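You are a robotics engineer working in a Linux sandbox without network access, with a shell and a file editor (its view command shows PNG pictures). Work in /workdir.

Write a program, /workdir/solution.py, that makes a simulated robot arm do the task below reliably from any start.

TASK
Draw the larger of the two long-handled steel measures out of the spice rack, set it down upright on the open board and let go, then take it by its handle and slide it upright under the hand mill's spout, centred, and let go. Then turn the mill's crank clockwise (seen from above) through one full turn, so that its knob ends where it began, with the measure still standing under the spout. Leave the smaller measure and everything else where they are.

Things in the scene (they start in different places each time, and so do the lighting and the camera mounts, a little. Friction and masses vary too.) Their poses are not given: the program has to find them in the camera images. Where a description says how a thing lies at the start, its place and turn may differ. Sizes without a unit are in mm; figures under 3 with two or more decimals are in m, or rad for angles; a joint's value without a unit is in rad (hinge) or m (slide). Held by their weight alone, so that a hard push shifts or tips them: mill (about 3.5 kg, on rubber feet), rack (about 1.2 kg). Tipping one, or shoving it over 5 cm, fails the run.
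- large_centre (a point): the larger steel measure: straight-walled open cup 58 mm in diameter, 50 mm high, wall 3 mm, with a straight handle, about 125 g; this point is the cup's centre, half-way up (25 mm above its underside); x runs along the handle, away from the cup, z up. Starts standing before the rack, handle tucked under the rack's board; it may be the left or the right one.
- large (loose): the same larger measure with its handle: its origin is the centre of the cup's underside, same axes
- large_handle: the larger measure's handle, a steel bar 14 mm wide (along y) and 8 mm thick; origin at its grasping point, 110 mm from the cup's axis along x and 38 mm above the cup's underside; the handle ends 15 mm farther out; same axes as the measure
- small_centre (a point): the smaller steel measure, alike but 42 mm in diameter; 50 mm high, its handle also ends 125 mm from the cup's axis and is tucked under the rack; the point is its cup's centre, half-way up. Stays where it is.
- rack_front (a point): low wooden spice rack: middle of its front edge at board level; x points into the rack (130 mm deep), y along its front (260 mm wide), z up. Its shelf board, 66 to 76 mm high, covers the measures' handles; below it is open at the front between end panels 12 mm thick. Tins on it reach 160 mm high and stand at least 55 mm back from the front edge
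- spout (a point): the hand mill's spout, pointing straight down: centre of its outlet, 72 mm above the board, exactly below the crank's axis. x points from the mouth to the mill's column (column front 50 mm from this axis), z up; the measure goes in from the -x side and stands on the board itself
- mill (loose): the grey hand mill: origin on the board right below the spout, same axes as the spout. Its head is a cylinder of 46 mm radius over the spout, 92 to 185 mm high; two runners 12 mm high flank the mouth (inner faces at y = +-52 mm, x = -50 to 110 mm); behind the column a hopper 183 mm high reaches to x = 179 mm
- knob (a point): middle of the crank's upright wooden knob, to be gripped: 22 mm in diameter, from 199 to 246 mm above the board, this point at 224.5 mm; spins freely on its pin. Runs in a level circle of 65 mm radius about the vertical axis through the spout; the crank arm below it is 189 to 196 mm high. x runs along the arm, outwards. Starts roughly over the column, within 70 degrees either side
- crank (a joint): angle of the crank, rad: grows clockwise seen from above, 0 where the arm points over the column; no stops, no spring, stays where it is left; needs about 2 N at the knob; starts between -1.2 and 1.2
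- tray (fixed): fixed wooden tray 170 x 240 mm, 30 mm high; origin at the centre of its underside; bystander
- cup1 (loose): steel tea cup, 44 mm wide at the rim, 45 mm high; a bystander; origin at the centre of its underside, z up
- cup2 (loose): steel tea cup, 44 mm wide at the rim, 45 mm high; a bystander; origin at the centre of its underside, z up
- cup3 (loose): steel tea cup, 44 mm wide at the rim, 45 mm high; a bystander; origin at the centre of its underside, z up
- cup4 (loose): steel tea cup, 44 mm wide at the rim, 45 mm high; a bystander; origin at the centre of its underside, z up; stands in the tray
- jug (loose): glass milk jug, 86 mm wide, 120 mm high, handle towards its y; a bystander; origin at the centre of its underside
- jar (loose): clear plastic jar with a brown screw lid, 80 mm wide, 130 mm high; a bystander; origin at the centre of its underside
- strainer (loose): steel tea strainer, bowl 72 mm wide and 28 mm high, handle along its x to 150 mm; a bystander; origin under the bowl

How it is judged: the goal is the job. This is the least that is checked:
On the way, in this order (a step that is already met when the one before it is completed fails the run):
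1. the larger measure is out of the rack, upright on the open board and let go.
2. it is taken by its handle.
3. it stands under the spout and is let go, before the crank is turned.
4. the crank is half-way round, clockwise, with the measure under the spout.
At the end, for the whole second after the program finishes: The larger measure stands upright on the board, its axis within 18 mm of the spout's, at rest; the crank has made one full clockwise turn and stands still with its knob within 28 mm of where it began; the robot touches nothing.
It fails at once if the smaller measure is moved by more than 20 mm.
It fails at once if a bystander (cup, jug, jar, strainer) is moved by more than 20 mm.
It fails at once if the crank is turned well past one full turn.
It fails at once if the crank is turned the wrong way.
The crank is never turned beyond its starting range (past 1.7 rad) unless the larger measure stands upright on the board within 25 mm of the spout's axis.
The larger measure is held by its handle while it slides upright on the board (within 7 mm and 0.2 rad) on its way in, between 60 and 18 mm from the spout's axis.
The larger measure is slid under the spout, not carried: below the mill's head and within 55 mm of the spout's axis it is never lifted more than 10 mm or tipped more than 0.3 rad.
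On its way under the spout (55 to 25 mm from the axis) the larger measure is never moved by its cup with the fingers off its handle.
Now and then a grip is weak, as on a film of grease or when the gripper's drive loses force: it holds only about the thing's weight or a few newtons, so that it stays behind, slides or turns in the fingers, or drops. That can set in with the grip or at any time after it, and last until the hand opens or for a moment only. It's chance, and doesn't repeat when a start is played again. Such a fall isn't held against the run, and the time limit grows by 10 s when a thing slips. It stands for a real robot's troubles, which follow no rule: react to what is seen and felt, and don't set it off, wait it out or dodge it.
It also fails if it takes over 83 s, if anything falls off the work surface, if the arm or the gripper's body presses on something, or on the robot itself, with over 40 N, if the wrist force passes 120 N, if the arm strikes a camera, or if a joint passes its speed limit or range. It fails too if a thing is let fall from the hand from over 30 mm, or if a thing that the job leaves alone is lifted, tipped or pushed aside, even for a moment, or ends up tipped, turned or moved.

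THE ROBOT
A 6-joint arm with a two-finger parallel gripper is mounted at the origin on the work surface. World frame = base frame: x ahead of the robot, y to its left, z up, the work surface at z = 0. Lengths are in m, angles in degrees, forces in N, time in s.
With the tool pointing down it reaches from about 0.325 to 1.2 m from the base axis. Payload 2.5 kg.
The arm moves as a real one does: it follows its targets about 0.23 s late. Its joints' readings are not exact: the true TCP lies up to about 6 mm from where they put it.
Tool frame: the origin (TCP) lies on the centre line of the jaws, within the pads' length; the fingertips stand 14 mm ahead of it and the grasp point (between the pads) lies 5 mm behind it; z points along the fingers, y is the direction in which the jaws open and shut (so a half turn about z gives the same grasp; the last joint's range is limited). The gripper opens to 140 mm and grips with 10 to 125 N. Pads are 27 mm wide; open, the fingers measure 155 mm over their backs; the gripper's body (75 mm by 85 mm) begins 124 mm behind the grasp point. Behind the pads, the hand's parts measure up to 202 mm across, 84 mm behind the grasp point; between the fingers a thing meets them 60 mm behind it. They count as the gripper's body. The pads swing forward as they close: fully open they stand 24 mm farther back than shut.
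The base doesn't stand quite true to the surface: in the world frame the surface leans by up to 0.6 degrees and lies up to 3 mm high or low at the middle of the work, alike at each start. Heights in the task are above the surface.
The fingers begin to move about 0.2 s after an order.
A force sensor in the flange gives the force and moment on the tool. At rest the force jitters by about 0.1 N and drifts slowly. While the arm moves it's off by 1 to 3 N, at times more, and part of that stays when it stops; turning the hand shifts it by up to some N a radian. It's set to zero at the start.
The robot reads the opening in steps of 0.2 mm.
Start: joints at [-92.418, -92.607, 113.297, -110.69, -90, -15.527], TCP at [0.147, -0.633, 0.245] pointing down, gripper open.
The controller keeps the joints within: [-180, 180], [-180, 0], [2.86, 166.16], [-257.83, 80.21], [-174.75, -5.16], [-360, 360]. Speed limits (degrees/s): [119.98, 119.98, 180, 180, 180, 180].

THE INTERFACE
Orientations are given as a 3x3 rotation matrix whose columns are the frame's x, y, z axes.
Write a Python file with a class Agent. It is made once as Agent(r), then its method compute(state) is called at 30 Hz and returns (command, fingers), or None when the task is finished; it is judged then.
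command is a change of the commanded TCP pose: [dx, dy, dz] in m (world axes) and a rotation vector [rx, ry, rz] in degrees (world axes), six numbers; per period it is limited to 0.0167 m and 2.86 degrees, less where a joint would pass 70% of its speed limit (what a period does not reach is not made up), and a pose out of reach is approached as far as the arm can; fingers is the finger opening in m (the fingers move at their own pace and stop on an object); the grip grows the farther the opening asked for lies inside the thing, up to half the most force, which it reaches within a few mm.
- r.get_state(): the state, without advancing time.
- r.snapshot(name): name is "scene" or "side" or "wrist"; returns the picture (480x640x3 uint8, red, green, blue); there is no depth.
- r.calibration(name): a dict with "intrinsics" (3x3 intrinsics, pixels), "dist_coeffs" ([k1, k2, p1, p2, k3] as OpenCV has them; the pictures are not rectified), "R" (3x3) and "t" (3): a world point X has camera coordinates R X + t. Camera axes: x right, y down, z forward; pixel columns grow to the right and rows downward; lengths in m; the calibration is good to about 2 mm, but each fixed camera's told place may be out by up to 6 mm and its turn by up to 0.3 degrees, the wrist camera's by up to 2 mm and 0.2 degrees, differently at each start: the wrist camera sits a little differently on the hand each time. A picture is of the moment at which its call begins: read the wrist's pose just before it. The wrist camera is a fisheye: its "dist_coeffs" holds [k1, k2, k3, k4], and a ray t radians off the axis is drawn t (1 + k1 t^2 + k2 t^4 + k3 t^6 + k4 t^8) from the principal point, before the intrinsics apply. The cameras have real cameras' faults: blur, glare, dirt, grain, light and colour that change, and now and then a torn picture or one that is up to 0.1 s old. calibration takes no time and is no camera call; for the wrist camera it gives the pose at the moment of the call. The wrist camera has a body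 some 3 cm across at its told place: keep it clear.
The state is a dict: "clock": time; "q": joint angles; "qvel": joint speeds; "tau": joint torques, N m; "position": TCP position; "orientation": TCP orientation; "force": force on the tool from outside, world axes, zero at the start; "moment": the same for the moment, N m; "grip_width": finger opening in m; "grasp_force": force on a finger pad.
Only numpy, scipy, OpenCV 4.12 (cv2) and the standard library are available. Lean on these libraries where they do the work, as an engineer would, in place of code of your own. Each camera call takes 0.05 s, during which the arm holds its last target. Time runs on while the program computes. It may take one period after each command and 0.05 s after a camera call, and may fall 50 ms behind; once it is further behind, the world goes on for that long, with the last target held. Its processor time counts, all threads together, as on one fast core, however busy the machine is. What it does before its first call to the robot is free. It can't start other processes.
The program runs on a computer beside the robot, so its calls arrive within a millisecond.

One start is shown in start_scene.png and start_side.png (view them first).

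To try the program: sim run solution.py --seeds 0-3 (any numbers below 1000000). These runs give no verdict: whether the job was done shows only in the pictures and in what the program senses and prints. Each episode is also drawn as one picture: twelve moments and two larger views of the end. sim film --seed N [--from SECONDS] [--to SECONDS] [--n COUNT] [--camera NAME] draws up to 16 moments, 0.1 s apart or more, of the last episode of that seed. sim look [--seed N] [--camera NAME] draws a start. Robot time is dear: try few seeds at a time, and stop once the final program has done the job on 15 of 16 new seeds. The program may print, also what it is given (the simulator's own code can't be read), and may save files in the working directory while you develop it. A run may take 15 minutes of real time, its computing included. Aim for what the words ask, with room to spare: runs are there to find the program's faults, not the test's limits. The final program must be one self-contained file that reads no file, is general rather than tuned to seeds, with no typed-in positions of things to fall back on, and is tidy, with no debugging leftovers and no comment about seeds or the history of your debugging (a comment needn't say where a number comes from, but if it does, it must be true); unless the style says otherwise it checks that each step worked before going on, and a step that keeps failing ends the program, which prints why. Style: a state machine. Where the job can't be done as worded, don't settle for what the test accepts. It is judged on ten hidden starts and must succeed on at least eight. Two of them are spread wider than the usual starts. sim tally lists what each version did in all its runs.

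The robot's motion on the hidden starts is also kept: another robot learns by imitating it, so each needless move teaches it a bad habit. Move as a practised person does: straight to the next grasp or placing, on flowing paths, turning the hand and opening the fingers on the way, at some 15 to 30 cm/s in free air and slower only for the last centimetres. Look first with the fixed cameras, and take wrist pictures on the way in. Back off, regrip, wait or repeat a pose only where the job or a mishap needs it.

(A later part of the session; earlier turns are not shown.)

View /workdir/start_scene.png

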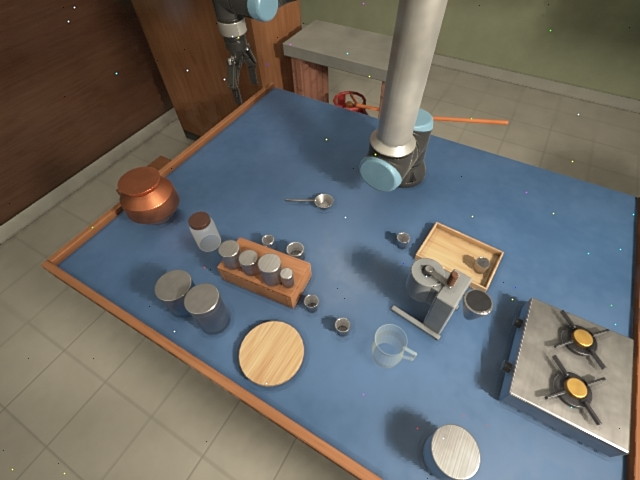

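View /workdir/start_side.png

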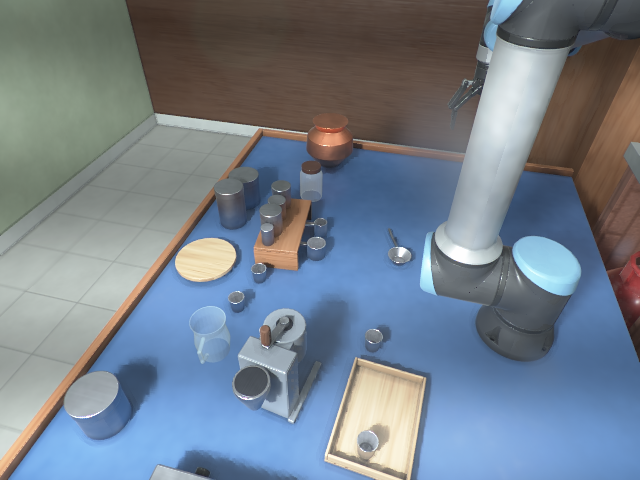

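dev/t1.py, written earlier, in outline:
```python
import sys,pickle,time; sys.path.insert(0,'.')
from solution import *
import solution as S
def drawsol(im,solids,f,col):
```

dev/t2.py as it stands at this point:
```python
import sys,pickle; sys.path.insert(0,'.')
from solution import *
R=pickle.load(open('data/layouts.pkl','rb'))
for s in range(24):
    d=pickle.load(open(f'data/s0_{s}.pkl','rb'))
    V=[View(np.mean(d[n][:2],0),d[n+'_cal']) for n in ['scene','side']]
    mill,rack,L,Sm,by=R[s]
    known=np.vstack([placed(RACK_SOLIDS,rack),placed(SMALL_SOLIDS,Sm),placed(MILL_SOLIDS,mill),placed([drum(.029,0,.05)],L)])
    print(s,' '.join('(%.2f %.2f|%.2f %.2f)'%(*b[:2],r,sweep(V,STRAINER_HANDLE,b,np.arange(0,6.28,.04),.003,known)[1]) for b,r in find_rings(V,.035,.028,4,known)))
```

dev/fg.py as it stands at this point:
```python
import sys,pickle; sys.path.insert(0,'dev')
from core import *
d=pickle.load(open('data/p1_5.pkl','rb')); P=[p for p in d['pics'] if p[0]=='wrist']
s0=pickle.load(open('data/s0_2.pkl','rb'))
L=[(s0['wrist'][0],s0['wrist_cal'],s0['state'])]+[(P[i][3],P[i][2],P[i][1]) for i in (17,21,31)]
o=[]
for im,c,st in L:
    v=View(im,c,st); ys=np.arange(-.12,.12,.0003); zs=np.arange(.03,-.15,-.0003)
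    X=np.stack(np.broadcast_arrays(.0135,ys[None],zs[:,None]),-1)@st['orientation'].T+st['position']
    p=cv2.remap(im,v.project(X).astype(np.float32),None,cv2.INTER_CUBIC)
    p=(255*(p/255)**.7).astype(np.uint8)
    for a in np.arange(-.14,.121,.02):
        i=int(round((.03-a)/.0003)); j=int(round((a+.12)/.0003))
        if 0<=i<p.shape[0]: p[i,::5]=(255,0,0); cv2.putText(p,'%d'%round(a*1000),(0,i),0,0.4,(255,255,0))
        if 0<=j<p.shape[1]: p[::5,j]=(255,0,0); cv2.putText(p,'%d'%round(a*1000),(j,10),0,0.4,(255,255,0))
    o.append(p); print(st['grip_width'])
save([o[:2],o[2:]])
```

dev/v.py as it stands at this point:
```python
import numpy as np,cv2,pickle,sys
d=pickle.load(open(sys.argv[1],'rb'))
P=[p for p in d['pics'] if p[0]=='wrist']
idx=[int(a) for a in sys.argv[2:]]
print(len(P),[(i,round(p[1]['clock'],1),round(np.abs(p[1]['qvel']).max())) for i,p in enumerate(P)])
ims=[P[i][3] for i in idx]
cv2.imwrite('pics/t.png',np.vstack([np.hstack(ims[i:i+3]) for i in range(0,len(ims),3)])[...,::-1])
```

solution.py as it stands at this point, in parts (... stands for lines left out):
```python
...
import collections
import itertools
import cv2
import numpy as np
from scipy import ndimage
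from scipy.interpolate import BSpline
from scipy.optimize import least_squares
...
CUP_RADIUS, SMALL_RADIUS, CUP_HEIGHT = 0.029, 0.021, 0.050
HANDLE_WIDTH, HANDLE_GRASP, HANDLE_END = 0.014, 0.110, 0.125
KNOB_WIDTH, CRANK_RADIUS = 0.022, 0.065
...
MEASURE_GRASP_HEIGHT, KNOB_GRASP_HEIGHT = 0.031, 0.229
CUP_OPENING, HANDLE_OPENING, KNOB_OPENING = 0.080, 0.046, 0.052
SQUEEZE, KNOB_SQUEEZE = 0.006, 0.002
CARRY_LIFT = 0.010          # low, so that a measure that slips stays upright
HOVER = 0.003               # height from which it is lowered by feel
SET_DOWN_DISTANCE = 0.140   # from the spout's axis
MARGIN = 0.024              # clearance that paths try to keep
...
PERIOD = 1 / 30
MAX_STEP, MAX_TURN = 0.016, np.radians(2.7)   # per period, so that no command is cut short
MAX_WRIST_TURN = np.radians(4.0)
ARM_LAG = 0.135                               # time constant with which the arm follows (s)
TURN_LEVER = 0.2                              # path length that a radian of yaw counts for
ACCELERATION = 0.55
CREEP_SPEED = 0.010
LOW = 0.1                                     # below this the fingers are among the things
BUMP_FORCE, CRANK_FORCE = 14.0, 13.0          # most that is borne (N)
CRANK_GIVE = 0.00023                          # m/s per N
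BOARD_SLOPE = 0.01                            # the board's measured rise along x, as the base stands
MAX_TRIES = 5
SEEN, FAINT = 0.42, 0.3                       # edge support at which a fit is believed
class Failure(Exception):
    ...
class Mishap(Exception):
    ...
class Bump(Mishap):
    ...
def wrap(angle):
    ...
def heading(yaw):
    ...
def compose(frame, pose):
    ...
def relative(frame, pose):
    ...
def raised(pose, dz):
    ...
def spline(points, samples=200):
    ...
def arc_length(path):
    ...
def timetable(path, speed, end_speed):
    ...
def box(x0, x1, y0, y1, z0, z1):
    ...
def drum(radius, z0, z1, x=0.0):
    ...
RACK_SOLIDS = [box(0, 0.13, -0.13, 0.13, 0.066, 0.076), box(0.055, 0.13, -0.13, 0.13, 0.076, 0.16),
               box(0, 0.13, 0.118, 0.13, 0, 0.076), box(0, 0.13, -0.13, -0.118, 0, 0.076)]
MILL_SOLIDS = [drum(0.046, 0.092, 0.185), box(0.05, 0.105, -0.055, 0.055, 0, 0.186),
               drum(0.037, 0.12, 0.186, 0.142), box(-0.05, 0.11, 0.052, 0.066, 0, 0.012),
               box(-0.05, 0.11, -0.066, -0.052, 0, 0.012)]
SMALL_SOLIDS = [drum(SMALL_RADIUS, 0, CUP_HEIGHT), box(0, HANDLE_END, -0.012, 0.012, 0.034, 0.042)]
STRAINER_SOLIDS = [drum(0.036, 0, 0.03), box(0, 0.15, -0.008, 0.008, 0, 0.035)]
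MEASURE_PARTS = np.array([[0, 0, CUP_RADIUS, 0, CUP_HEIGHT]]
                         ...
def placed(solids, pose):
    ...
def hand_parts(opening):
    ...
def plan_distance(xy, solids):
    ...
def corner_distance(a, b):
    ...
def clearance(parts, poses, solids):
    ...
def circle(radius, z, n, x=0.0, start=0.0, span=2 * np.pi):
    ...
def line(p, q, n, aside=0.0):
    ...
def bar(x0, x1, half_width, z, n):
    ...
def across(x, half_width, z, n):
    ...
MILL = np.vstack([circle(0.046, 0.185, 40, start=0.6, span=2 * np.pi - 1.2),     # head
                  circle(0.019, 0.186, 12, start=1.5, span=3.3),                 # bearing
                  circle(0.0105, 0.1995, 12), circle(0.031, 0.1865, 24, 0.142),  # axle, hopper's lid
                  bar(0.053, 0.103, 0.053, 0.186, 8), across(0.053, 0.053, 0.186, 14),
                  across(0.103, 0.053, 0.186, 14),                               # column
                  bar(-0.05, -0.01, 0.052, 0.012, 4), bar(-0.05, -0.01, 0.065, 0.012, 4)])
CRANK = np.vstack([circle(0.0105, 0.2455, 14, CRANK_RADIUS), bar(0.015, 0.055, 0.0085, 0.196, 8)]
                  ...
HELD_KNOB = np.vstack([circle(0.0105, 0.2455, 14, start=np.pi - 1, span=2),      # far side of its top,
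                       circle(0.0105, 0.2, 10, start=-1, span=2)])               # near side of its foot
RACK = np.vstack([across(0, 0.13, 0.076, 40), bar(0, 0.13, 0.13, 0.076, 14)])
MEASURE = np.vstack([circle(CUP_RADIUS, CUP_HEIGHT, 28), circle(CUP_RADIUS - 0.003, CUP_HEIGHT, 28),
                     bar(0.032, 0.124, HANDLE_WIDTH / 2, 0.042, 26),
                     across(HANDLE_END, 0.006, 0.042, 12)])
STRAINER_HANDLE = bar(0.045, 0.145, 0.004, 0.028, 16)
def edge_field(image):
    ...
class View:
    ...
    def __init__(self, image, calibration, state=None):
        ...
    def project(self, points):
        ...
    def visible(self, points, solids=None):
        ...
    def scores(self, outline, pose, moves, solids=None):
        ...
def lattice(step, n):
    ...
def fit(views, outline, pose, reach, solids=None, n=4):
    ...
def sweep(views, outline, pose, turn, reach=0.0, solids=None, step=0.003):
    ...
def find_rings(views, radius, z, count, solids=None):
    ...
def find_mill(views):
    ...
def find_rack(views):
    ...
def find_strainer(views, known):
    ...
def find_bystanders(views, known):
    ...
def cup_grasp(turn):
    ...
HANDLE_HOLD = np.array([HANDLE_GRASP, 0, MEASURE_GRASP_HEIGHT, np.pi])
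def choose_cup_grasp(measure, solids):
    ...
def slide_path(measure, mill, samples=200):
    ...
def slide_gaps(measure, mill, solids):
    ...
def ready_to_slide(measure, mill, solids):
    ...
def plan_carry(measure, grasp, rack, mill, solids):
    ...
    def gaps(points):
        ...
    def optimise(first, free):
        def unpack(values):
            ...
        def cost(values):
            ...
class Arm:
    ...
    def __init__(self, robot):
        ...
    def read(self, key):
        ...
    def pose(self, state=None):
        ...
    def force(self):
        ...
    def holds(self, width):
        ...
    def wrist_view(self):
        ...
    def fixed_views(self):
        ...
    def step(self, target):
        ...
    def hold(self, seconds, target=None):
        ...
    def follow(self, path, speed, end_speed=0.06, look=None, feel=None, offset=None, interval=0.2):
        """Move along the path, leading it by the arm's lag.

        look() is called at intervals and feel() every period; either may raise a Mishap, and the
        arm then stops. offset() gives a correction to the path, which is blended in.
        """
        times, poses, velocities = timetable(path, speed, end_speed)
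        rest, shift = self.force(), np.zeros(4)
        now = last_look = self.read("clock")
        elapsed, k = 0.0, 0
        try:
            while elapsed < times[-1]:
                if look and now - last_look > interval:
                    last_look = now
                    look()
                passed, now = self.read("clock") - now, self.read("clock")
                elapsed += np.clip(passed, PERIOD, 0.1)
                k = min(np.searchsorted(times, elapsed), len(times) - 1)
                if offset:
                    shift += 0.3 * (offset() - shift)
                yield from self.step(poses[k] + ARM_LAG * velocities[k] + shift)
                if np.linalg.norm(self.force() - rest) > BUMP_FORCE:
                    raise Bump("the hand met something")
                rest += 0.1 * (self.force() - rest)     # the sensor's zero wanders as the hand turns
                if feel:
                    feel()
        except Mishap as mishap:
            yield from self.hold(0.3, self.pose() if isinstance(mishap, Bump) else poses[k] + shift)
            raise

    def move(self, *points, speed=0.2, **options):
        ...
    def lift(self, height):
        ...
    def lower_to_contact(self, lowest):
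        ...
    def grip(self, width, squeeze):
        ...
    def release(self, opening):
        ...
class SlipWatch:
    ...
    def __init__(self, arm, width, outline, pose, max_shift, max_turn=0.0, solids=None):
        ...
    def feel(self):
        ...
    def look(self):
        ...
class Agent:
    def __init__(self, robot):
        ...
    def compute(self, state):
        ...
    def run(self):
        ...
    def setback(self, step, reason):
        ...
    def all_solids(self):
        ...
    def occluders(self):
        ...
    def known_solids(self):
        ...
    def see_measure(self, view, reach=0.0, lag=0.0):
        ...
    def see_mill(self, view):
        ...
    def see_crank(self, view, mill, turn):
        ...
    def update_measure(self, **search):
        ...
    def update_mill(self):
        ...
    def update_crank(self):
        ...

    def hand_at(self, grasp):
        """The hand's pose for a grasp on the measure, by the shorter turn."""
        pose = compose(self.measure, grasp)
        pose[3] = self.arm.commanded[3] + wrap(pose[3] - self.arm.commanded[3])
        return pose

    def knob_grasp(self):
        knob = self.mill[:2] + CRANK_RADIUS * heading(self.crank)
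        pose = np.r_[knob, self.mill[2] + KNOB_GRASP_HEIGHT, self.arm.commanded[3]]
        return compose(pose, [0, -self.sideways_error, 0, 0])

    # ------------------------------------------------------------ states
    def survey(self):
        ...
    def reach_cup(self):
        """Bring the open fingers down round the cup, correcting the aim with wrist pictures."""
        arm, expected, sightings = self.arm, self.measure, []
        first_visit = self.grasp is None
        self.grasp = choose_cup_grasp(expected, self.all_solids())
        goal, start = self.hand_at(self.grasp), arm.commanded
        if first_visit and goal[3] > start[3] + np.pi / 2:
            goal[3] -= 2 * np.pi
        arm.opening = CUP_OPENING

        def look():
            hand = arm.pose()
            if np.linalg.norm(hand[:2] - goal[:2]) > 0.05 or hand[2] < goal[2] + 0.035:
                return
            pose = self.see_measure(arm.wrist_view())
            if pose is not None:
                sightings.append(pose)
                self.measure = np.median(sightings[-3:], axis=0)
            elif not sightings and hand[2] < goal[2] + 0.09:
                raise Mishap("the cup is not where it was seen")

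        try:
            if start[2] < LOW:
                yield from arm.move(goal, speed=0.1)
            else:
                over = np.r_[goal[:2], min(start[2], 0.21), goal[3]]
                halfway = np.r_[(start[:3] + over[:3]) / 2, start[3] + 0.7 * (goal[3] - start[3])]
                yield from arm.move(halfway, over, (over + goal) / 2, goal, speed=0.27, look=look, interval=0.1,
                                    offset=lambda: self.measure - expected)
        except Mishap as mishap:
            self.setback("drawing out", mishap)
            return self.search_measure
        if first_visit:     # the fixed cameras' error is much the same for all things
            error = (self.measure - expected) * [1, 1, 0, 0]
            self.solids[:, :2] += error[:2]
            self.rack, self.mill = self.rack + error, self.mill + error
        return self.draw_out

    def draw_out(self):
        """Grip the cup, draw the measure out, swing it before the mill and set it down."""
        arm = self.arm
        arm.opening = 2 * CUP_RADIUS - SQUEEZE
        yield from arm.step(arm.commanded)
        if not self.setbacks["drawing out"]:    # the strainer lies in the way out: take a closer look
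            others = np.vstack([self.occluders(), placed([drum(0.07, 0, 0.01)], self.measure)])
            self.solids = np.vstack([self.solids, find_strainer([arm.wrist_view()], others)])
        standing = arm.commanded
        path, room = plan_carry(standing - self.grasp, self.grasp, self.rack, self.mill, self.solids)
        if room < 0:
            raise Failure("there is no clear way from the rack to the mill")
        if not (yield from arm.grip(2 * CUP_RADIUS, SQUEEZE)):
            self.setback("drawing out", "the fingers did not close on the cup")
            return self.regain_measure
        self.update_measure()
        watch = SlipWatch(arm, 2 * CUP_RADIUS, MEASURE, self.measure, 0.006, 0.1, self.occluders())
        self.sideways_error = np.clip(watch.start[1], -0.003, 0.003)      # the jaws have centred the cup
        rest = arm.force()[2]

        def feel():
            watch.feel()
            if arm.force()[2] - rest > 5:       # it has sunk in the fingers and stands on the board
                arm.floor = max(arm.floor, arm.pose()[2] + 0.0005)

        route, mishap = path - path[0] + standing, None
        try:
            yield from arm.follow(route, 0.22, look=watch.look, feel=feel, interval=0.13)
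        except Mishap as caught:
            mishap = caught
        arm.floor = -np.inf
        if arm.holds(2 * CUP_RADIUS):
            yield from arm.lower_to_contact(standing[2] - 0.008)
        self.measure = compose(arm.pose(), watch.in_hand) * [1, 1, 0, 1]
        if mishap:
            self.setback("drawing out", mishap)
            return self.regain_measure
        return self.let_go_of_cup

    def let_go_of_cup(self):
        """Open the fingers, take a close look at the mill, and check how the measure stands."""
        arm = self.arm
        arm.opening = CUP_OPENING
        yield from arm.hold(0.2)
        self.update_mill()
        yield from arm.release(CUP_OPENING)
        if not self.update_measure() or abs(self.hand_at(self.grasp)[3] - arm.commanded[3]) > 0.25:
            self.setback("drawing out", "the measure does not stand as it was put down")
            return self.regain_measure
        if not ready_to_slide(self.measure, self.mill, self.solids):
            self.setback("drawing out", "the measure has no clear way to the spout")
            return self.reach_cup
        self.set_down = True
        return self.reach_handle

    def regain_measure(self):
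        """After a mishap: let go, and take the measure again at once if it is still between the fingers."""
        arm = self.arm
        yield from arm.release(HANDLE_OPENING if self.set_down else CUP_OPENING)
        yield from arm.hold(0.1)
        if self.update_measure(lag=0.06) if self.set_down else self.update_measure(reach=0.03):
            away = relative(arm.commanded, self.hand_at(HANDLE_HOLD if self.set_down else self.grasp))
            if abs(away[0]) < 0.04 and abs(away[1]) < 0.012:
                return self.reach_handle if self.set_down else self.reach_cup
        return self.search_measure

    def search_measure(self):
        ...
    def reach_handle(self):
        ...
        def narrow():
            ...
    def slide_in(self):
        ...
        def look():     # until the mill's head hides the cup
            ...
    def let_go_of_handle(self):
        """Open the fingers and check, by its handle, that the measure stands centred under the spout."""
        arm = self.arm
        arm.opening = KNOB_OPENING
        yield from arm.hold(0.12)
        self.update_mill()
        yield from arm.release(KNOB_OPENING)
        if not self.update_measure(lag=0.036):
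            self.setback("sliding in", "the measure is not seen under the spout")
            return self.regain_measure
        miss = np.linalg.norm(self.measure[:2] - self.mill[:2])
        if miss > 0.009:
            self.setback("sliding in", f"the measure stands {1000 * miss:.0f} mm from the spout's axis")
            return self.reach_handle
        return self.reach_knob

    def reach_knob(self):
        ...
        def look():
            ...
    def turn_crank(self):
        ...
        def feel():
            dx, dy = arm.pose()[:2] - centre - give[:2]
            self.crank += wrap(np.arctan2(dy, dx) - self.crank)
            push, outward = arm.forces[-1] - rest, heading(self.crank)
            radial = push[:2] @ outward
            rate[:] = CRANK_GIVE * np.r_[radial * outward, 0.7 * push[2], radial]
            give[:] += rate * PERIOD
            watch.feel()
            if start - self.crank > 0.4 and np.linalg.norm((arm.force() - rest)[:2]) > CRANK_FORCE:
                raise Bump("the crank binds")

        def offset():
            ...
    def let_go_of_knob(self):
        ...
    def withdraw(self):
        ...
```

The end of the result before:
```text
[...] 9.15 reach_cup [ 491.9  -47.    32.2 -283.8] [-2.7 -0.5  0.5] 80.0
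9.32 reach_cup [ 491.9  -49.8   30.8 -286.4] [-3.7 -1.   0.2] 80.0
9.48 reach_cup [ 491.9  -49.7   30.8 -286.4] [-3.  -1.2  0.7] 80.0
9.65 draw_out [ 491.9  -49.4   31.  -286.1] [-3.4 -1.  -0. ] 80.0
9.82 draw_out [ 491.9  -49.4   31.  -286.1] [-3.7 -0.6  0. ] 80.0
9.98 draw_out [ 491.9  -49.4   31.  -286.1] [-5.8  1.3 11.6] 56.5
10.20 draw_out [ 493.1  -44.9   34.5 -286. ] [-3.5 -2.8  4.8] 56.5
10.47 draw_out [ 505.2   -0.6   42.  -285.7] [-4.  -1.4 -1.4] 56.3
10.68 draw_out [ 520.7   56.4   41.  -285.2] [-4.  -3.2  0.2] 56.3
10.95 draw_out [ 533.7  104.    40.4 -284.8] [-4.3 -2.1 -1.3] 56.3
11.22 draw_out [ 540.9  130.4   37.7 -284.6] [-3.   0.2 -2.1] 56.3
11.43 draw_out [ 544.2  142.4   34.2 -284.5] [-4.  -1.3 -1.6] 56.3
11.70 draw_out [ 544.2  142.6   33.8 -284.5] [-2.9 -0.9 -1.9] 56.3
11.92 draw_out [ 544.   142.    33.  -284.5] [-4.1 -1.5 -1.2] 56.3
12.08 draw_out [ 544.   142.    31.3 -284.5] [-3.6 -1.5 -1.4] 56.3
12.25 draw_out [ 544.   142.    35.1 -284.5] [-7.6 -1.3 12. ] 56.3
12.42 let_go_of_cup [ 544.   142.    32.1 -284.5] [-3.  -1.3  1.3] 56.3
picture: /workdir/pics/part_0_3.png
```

```bash
cd /workdir; python3 dev/an.py data/r3_11.pkl v | awk '($1>3.5 && $1<11.9)' | cut -c1-110 | awk 'NR<10 || NR%4==0'; python3 - <<'E'
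import pickle,numpy as np
d=pickle.load(open(f'data/r3_11.pkl','rb')); print([round(x[0]['grip_width']*1000,1) for x in d['ticks'] if x[3]=='draw_out'][::8])
d=pickle.load(open(f'data/inj_21.pkl','rb'))
for x in d['ticks']:
    t=x[0]['clock']
    if 9.8<t<10.3 or 12.1<t<12.45 or 27<t<28.1: print('%.2f'%t,x[3],np.round(x[1]*[1000,1000,1000,57.3],1),np.round(x[0]['force'],1),round(x[0]['grip_width']*1000,1))
E
python3 dev/an.py data/inj_21.pkl v | awk '($1>26.5 && $1<30) || ($1>14 && $1<17.5)' | cut -c1-110
```

View /workdir/pics/part_0_3.png

```text
3.59 MEASURE [ 575.5 -384.8    0.    11.7] 1.08 [  -6.1   -1.7 -125.8  150.7]
3.71 MEASURE [ 575.7 -385.1    0.    12.1] 1.09 [ -1.4  -1.5 -97.6 151.2]
3.83 MEASURE [ 575.2 -385.3    0.    12.8] 0.98 [  0.5  -1.  -73.9 151.6]
4.90 MEASURE [ 574.6 -384.6    0.    10.8] 0.83 [  0.3  -1.5 -31.5 148.7]
5.18 MEASURE [ 572.9 -383.2    0.7   10.4] 0.84 [  0.2  -1.5 -31.5 148.9]
5.40 MEASURE [ 565.1 -378.2    6.2    7.5] 0.87 [  0.3  -1.8 -31.5 149.1]
5.62 MEASURE [ 5.461e+02 -3.657e+02  9.600e+00  2.000e-01] 0.96 [  0.4  -1.3 -31.5 149.8]
5.83 MEASURE [ 522.  -348.2    9.7   -9.7] 1.04 [  0.5  -1.1 -31.5 150.2]
6.05 MEASURE [ 498.6 -328.5    9.7  -20.2] 1.07 [  0.5  -1.  -31.5 150.4]
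6.70 MEASURE [ 448.9 -247.1    9.6  -50.6] 0.97 [  0.7  -0.9 -31.5 150.3]
7.57 MEASURE [460.4 -86.6   9.4 -79.2] 0.94 [  1.1  -1.  -31.5 150.2]
8.43 MEASURE [500.6  53.6   6.1 -94.7] 0.93 [  1.   -0.7 -31.5 150.4]
9.73 MEASURE [504.   67.5   2.9 -96.3] 1.00 [  1.5   0.  -27.8 150.2]
[80.0, 56.1, 56.1, 56.1, 56.1, 56.1, 56.1, 56.1, 56.1, 56.1, 56.1, 56.1, 56.1, 56.1]
9.82 draw_out [ 491.9  -49.4   31.  -286.1] [-3.7 -0.6  0. ] 80.0
9.85 draw_out [ 491.9  -49.4   31.  -286.1] [-3.9 -0.9 -0.1] 80.0
9.88 draw_out [ 491.9  -49.4   31.  -286.1] [-3.6 -0.8 -0.1] 74.0
9.92 draw_out [ 491.9  -49.4   31.  -286.1] [-3.7 -0.8 -0.2] 65.9
9.95 draw_out [ 491.9  -49.4   31.  -286.1] [-14.    3.1  32.8] 58.1
9.98 draw_out [ 491.9  -49.4   31.  -286.1] [-5.8  1.3 11.6] 56.5
10.02 draw_out [ 491.9  -49.2   31.2 -286.1] [-5.3  0.2 10.9] 56.5
10.10 draw_out [ 492.1  -48.8   31.5 -286.1] [-5.4  0.4 11. ] 56.5
10.13 draw_out [ 492.2  -48.1   32.  -286.1] [-5.7  0.2 10.4] 56.5
10.17 draw_out [ 492.7  -46.6   33.3 -286. ] [-4.6 -0.8  8.4] 56.5
10.20 draw_out [ 493.1  -44.9   34.5 -286. ] [-3.5 -2.8  4.8] 56.5
10.23 draw_out [ 495.6  -35.8   39.3 -286. ] [-2.9 -1.8  1.5] 56.3
12.12 draw_out [ 544.   142.    31.  -284.5] [-3.9 -2.1 -0.9] 56.3
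12.15 draw_out [ 544.   142.    30.7 -284.5] [-3.8 -1.4 -1.3] 56.3
12.18 draw_out [ 544.   142.    30.3 -284.5] [-3.6 -1.3 -1.2] 56.3
12.22 draw_out [ 544.   142.    30.  -284.5] [-3.7 -1.2 -1.3] 56.3
12.25 draw_out [ 544.   142.    35.1 -284.5] [-7.6 -1.3 12. ] 56.3
12.28 draw_out [ 544.   142.    32.1 -284.5] [-9.5 -1.3 17.8] 56.3
12.32 let_go_of_cup [ 544.   142.    32.1 -284.5] [-8.6 -1.2 16.9] 56.3
12.35 let_go_of_cup [ 544.   142.    32.1 -284.5] [-3.9 -1.4  4.4] 56.3
12.38 let_go_of_cup [ 544.   142.    32.1 -284.5] [-2.8 -1.   1.5] 56.3
12.42 let_go_of_cup [ 544.   142.    32.1 -284.5] [-3.  -1.3  1.3] 56.3
27.02 turn_crank [ 522.9  244.6  230.4 -284.3] [-3.3 -5.3 -0.1] 20.8
27.06 turn_crank [ 521.1  247.4  230.4 -284.3] [-4.5 -7.   0.9] 20.8
27.09 turn_crank [ 516.5  256.5  230.4 -284.3] [-4.2 -6.8  1.8] 20.8
27.18 turn_crank [ 515.3  259.6  230.4 -284.3] [-4.6 -5.5  1.8] 20.8
27.21 turn_crank [ 514.3  262.8  230.4 -284.3] [-3.  -5.6  1.3] 20.8
27.24 turn_crank [ 513.2  267.2  230.4 -284.3] [-4.1 -5.6  1.9] 20.8
27.27 turn_crank [ 512.5  270.5  230.4 -284.3] [-4.4 -4.7 -1.1] 22.1
27.31 turn_crank [ 511.7  279.5  230.4 -284.3] [-0.7 -3.9 -1.9] 22.6
27.39 turn_crank [ 511.8  284.1  230.3 -284.3] [-0.5 -3.4 -2. ] 22.6
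27.43 turn_crank [ 512.1  287.4  230.3 -284.3] [-0.5 -4.  -2.1] 22.6
27.46 turn_crank [ 512.5  290.8  230.3 -284.3] [-0.6 -3.4 -2.7] 22.6
27.49 turn_crank [ 513.4  295.3  230.3 -284.3] [-0.1 -3.1 -2.7] 22.6
27.52 turn_crank [ 516.   303.9  230.3 -284.3] [-0.4 -3.3 -2.3] 22.6
27.61 turn_crank [ 517.3  307.   230.3 -284.3] [ 3.1 -2.3 -2.9] 21.2
27.64 turn_crank [ 519.3  311.1  230.3 -284.3] [-0.5 -4.1 -2. ] 20.8
27.68 turn_crank [ 520.8  314.1  230.4 -284.3] [-5.  -4.2  1.9] 20.8
27.71 turn_crank [ 522.5  317.   230.4 -284.3] [-8.2 -4.5  4.1] 20.8
27.74 turn_crank [ 528.4  325.2  230.5 -284.3] [-12.1  -4.3   7.4] 20.8
27.82 turn_crank [ 530.4  327.9  230.6 -284.3] [-18.9  -0.3  12.3] 20.8
27.86 turn_crank [ 522.6  313.9  230.5 -284.3] [-20.8  -0.5  12.5] 20.8
27.89 turn_crank [ 517.7  305.   230.4 -284.3] [-23.4   2.4  13.1] 20.6
27.93 turn_crank [ 517.7  305.   230.4 -284.3] [-21.9   5.3  14.1] 20.6
27.96 turn_crank [ 517.7  305.   230.4 -284.3] [-19.9   7.   13.8] 20.6
27.99 turn_crank [ 517.7  305.   230.4 -284.3] [-19.7   6.7  13.3] 20.6
28.02 turn_crank [ 517.7  305.   230.4 -284.3] [-18.4   8.1  10.5] 20.6
28.06 turn_crank [ 517.7  305.   230.4 -284.3] [-18.4   7.1   9.3] 20.6
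28.09 turn_crank [ 517.7  305.   230.4 -284.3] [-17.3   6.3  10. ] 20.6
14.30 MEASURE [ 544.7  143.     3.6 -104.5] 1.25 [110.3  -0.  -31.  179.8]
14.52 MEASURE [ 544.7  143.1    3.5 -104.4] 1.23 [110.1  -0.  -31.1 179.9]
14.67 MEASURE [ 544.6  143.3    3.5 -103.1] 1.18 [ 106.5    0.2  -31.1 -178.8]
14.82 MEASURE [ 544.8  143.5    3.5 -463.3] 1.13 [  93.2    0.6  -31.1 -179. ]
14.97 MEASURE [ 547.1  149.8    3.5 -463.7] 0.56 [  79.9    0.4  -31.1 -179.4]
15.75 MEASURE [ 548.3  152.     3.5 -463.9] 0.73 [  67.6   -0.4  -31.1 -179.6]
15.75 MEASURE [ 545.   143.7    3.5 -463.1] 1.30 [  58.8    0.8  -31.1 -178.8]
15.75 MEASURE [ 544.2  140.8    3.5 -463. ] 1.22 [  55.8    0.9  -31.1 -178.7]
15.75 MEASURE [ 544.1  140.8    3.5 -462.9] 1.22 [  55.7    0.9  -31.1 -178.6]
15.75 MEASURE [ 542.5  127.6    3.5 -464. ] 0.73 [  42.5   -0.8  -31.1 -179.7]
15.75 MEASURE [ 533.9   96.2    3.5 -463.1] 0.62 [  10.    -0.2  -31.1 -178.8]
26.66 HELD_KNOB [ 583.9  214.6    2.3 -284.3] 1.14 [  -2.3   -0.7 -229.     0. ]
26.88 HELD_KNOB [ 560.4  216.8    2.  -284.3] 1.22 [  -2.5   -0.6 -229.     0. ]
27.09 HELD_KNOB [ 539.4  227.2    1.8 -284.3] 1.34 [  -2.6   -0.7 -229.     0. ]
27.31 HELD_KNOB [ 523.3  243.5    1.5 -284.3] 1.34 [  -3.7   -0.6 -229.    -0. ]
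27.52 HELD_KNOB [ 514.4  263.9    1.5 -284.3] 1.17 [  -5.3   -0.6 -229.     0. ]
27.74 HELD_KNOB [ 513.5  285.     1.4 -284.3] 1.15 [  -7.8   -0.5 -229.     0. ]
28.49 MILL [578.5 281.2   4.2  74.9] 1.14 [  -8.4  -64.7 -226.3   -0.8]
28.49 CRANK [ 578.5  281.2    4.2 -196.4] 1.14 [  -8.4  -64.7 -226.3   87.9]
28.54 MILL [578.7 281.2   3.7  74.9] 1.15 [  -8.3  -64.9 -226.8   -0.8]
28.54 CRANK [ 578.7  281.2    3.7 -197. ] 1.10 [  -8.3  -64.9 -226.8   87.3]
29.46 HELD_KNOB [ 516.9  300.1    3.9 -284.3] 1.08 [   0.3   -0.5 -229.    -0. ]
29.74 HELD_KNOB [ 517.1  301.2    3.9 -284.3] 1.03 [ 1.00e-01 -6.00e-01 -2.29e+02  0.00e+00]
29.96 HELD_KNOB [ 522.5  314.     4.  -284.3] 1.07 [ 2.00e-01 -5.00e-01 -2.29e+02  0.00e+00]
```

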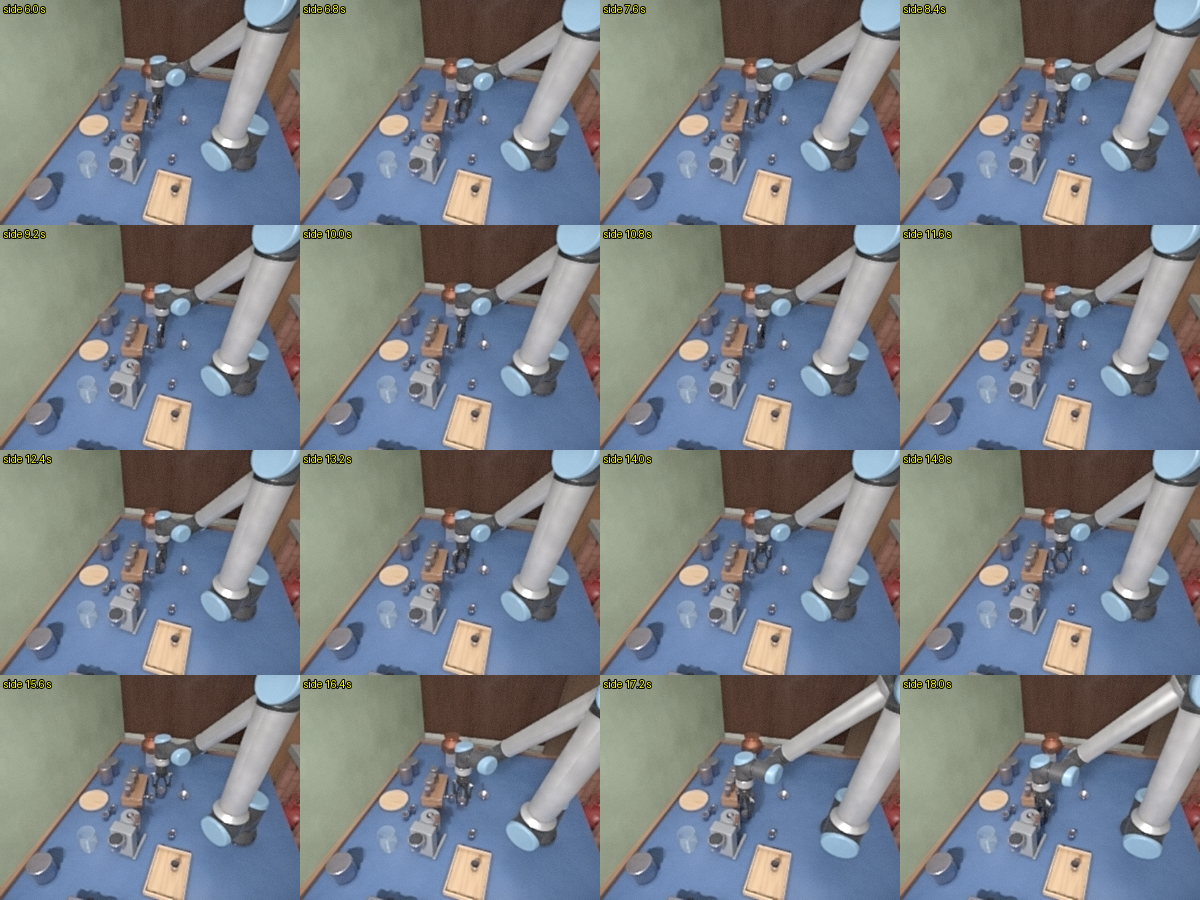

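```bash
cd /workdir; python3 - <<'E'
exec(open('dev/ed.py').read())
rep("""        self.grasp = choose_cup_grasp(expected, self.all_solids())
        goal, start = self.hand_at(self.grasp), arm.commanded
        if first_visit and goal[3] > start[3] + np.pi / 2:
            goal[3] -= 2 * np.pi
""","""        start = arm.commanded
        if start[2] < LOW:      # the cup is still between the fingers: keep the hand's turn
            self.grasp = cup_grasp(np.clip(self.grasp_turn(), -0.3, 0.8))
        else:
            self.grasp = choose_cup_grasp(expected, self.all_solids())
        goal = self.hand_at(self.grasp)
""")
rep("""    def knob_grasp(self):""","""    def grasp_turn(self):
        \"\"\"How far the jaws are from square to the handle.\"\"\"
        return wrap(self.arm.commanded[3] - self.measure[3] - np.pi)

    def plan_route(self):
        \"\"\"The hand's path for carrying the measure, from the cup grasp where it is now.\"\"\"
        hand = self.arm.commanded
        path, room = plan_carry(hand - self.grasp, self.grasp, self.rack, self.mill, self.solids)
        if room < 0:
            raise Failure("there is no clear way from the rack to the mill")
        return path - path[0] + hand

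    def knob_grasp(self):""")
between("        standing = arm.commanded\n","        if not (yield from arm.grip(2 * CUP","        route = self.plan_route()\n")
rep("""        self.update_measure()
        watch =""","""        self.update_measure()
        if abs(cup_grasp(self.grasp_turn())[3] - self.grasp[3]) > 0.1:      # the closing jaws turned it
            self.grasp = cup_grasp(self.grasp_turn())
            route = self.plan_route()
        watch =""")
rep("        route, mishap = path - path[0] + standing, None\n","        mishap = None\n")
rep("standing[2] - 0.008","route[0, 2] - 0.006")
rep("abs(self.hand_at(self.grasp)[3] - arm.commanded[3]) > 0.25","abs(cup_grasp(self.grasp_turn())[3] - self.grasp[3]) > 0.25")
rep("""        if self.update_measure(lag=0.06) if self.set_down else self.update_measure(reach=0.03):
""","""        seen = self.update_measure(lag=0.06) if self.set_down else self.update_measure(reach=0.03)
        if seen:
""")
rep("abs(away[0]) < 0.04 and abs(away[1]) < 0.012","abs(away[0]) < 0.08 and abs(away[1]) < 0.009")
rep("""                if np.linalg.norm(self.force() - rest) > BUMP_FORCE:
                    raise Bump("the hand met something")
                rest += 0.1 * (self.force() - rest)     # the sensor's zero wanders as the hand turns
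                if feel:
                    feel()
""","""                if feel:
                    feel()
                if np.linalg.norm(self.force() - rest) > BUMP_FORCE:
                    raise Bump("the hand met something")
                rest += 0.1 * (self.force() - rest)     # the sensor's zero wanders as the hand turns
""")
rep("""                raise Bump("the crank binds")""","""                arm.opening = KNOB_OPENING
                raise Bump("the crank binds")""")
done()
E
cat > dev/t5.py <<'E'
import sys,pickle,time; sys.path.insert(0,'.'); sys.path.insert(0,'dev')
from solution import *
from t1 import picture
R=pickle.load(open('data/layouts.pkl','rb')); rng=np.random.default_rng(1); res=[]; ims=[]
d=pickle.load(open('data/s0_2.pkl','rb')); v=View(d['side'][0]*0+40,d['side_cal'])
M=np.array([R[s][0] for s in R]); K=np.array([R[s][1] for s in R]); print(M.min(0),M.max(0),K.min(0),K.max(0))
while len(res)<150:
    mill=np.array([.565,.26,0,1.52])+rng.uniform(-1,1,4)*[.085,.10,0,.38]; rack=np.array([.595,-.22,0,0])+rng.uniform(-1,1,4)*[.05,.12,0,.33]
    side=rng.choice([-1,1]); L=compose(rack,[-.045,side*.055,0,rng.uniform(-.08,.08)]); Sm=compose(rack,[-.045,-side*.055,0,0])
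    sol=np.vstack([placed(RACK_SOLIDS,rack),placed(SMALL_SOLIDS,Sm)]); ok=True
    for S_,c,w in [(STRAINER_SOLIDS,(.355,-.25,0,-1.57),(.06,.09,0,.9)),([drum(.023,0,.045)],(.385,.12,0,0),(.06,.09,0,0)),([drum(.023,0,.045)],(.70,.03,0,0),(.09,.09,0,0)),([drum(.023,0,.045)],(.73,.1,0,0),(.12,.07,0,0)),([drum(.041,0,.13)],(.59,-.48,0,0),(.09,.08,0,0))]:
        for _ in range(30):
            p=np.array(c)+rng.uniform(-1,1,4)*w; n=placed(S_,p); allk=np.vstack([sol,placed(MILL_SOLIDS,mill),placed([drum(.029,0,.05)],L)])
            if min(plan_distance(compose(p,[x,0,0,0]),allk).min() for x in ((0,.07,.13) if len(S_)>1 else (0,)))>n[0,5]+.025: sol=np.vstack([sol,n]); break
    if plan_distance(mill,sol).min()<.13: continue
    al=np.vstack([sol,placed(MILL_SOLIDS,mill)]); t=time.process_time(); g=choose_cup_grasp(L,al); r0=clearance(hand_parts(CUP_OPENING),compose(L,g),al).min()
    path,room=plan_carry(L,g,rack,mill,sol); end=path[-1]*[1,1,0,1]; H=compose(path,g); q6=np.degrees(np.arctan2(H[:,1],H[:,0])-np.arcsin(.174/np.hypot(H[:,0],H[:,1]))-H[:,3]+2*np.pi).max()
    res.append((room,r0,path[:,2].max(),ready_to_slide(end,mill,sol),q6,time.process_time()-t,-relative(mill,end)[0],np.hypot(H[:,0],H[:,1]).min()))
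    if room<.008 or not res[-1][3] or res[-1][2]>.015:
        im=picture(v,al,path,g); cv2.putText(im,'%.3f %.3f %.3f %d'%res[-1][:4],(5,290),0,.6,(255,255,255)); ims.append(im)
res=np.array(res,float); np.set_printoptions(suppress=True,precision=3); print(np.percentile(res,[0,3,10,50,90,100],axis=0)); print(len(ims),(res[:,0]<0).sum(),(res[:,3]==0).sum())
ims=(ims+[ims[0]*0]*24)[:24]; cv2.imwrite('pics/t.png',np.vstack([np.hstack(ims[i:i+4]) for i in range(0,24,4)]))
E
OMP_NUM_THREADS=1 python3 dev/t5.py
```

View /workdir/pics/t.png

```text
[0.49961117 0.18924063 0.         1.28479679] [0.63064722 0.33607542 0.         1.71787194] [ 0.55808393 -0.32361193  0.         -0.19237262] [ 0.631808   -0.15438832  0.          0.18223658]
[[ -0.014   0.01    0.01    0.    212.62    0.102   0.068   0.375]
 [ -0.011   0.024   0.01    0.    236.533   0.124   0.112   0.41 ]
 [  0.009   0.024   0.01    1.    251.558   0.142   0.126   0.425]
 [  0.014   0.026   0.01    1.    271.875   0.233   0.141   0.467]
 [  0.014   0.027   0.042   1.    290.543   0.584   0.142   0.498]
 [  0.014   0.028   0.093   1.    314.063   0.781   0.148   0.545]]
25 8 8
```

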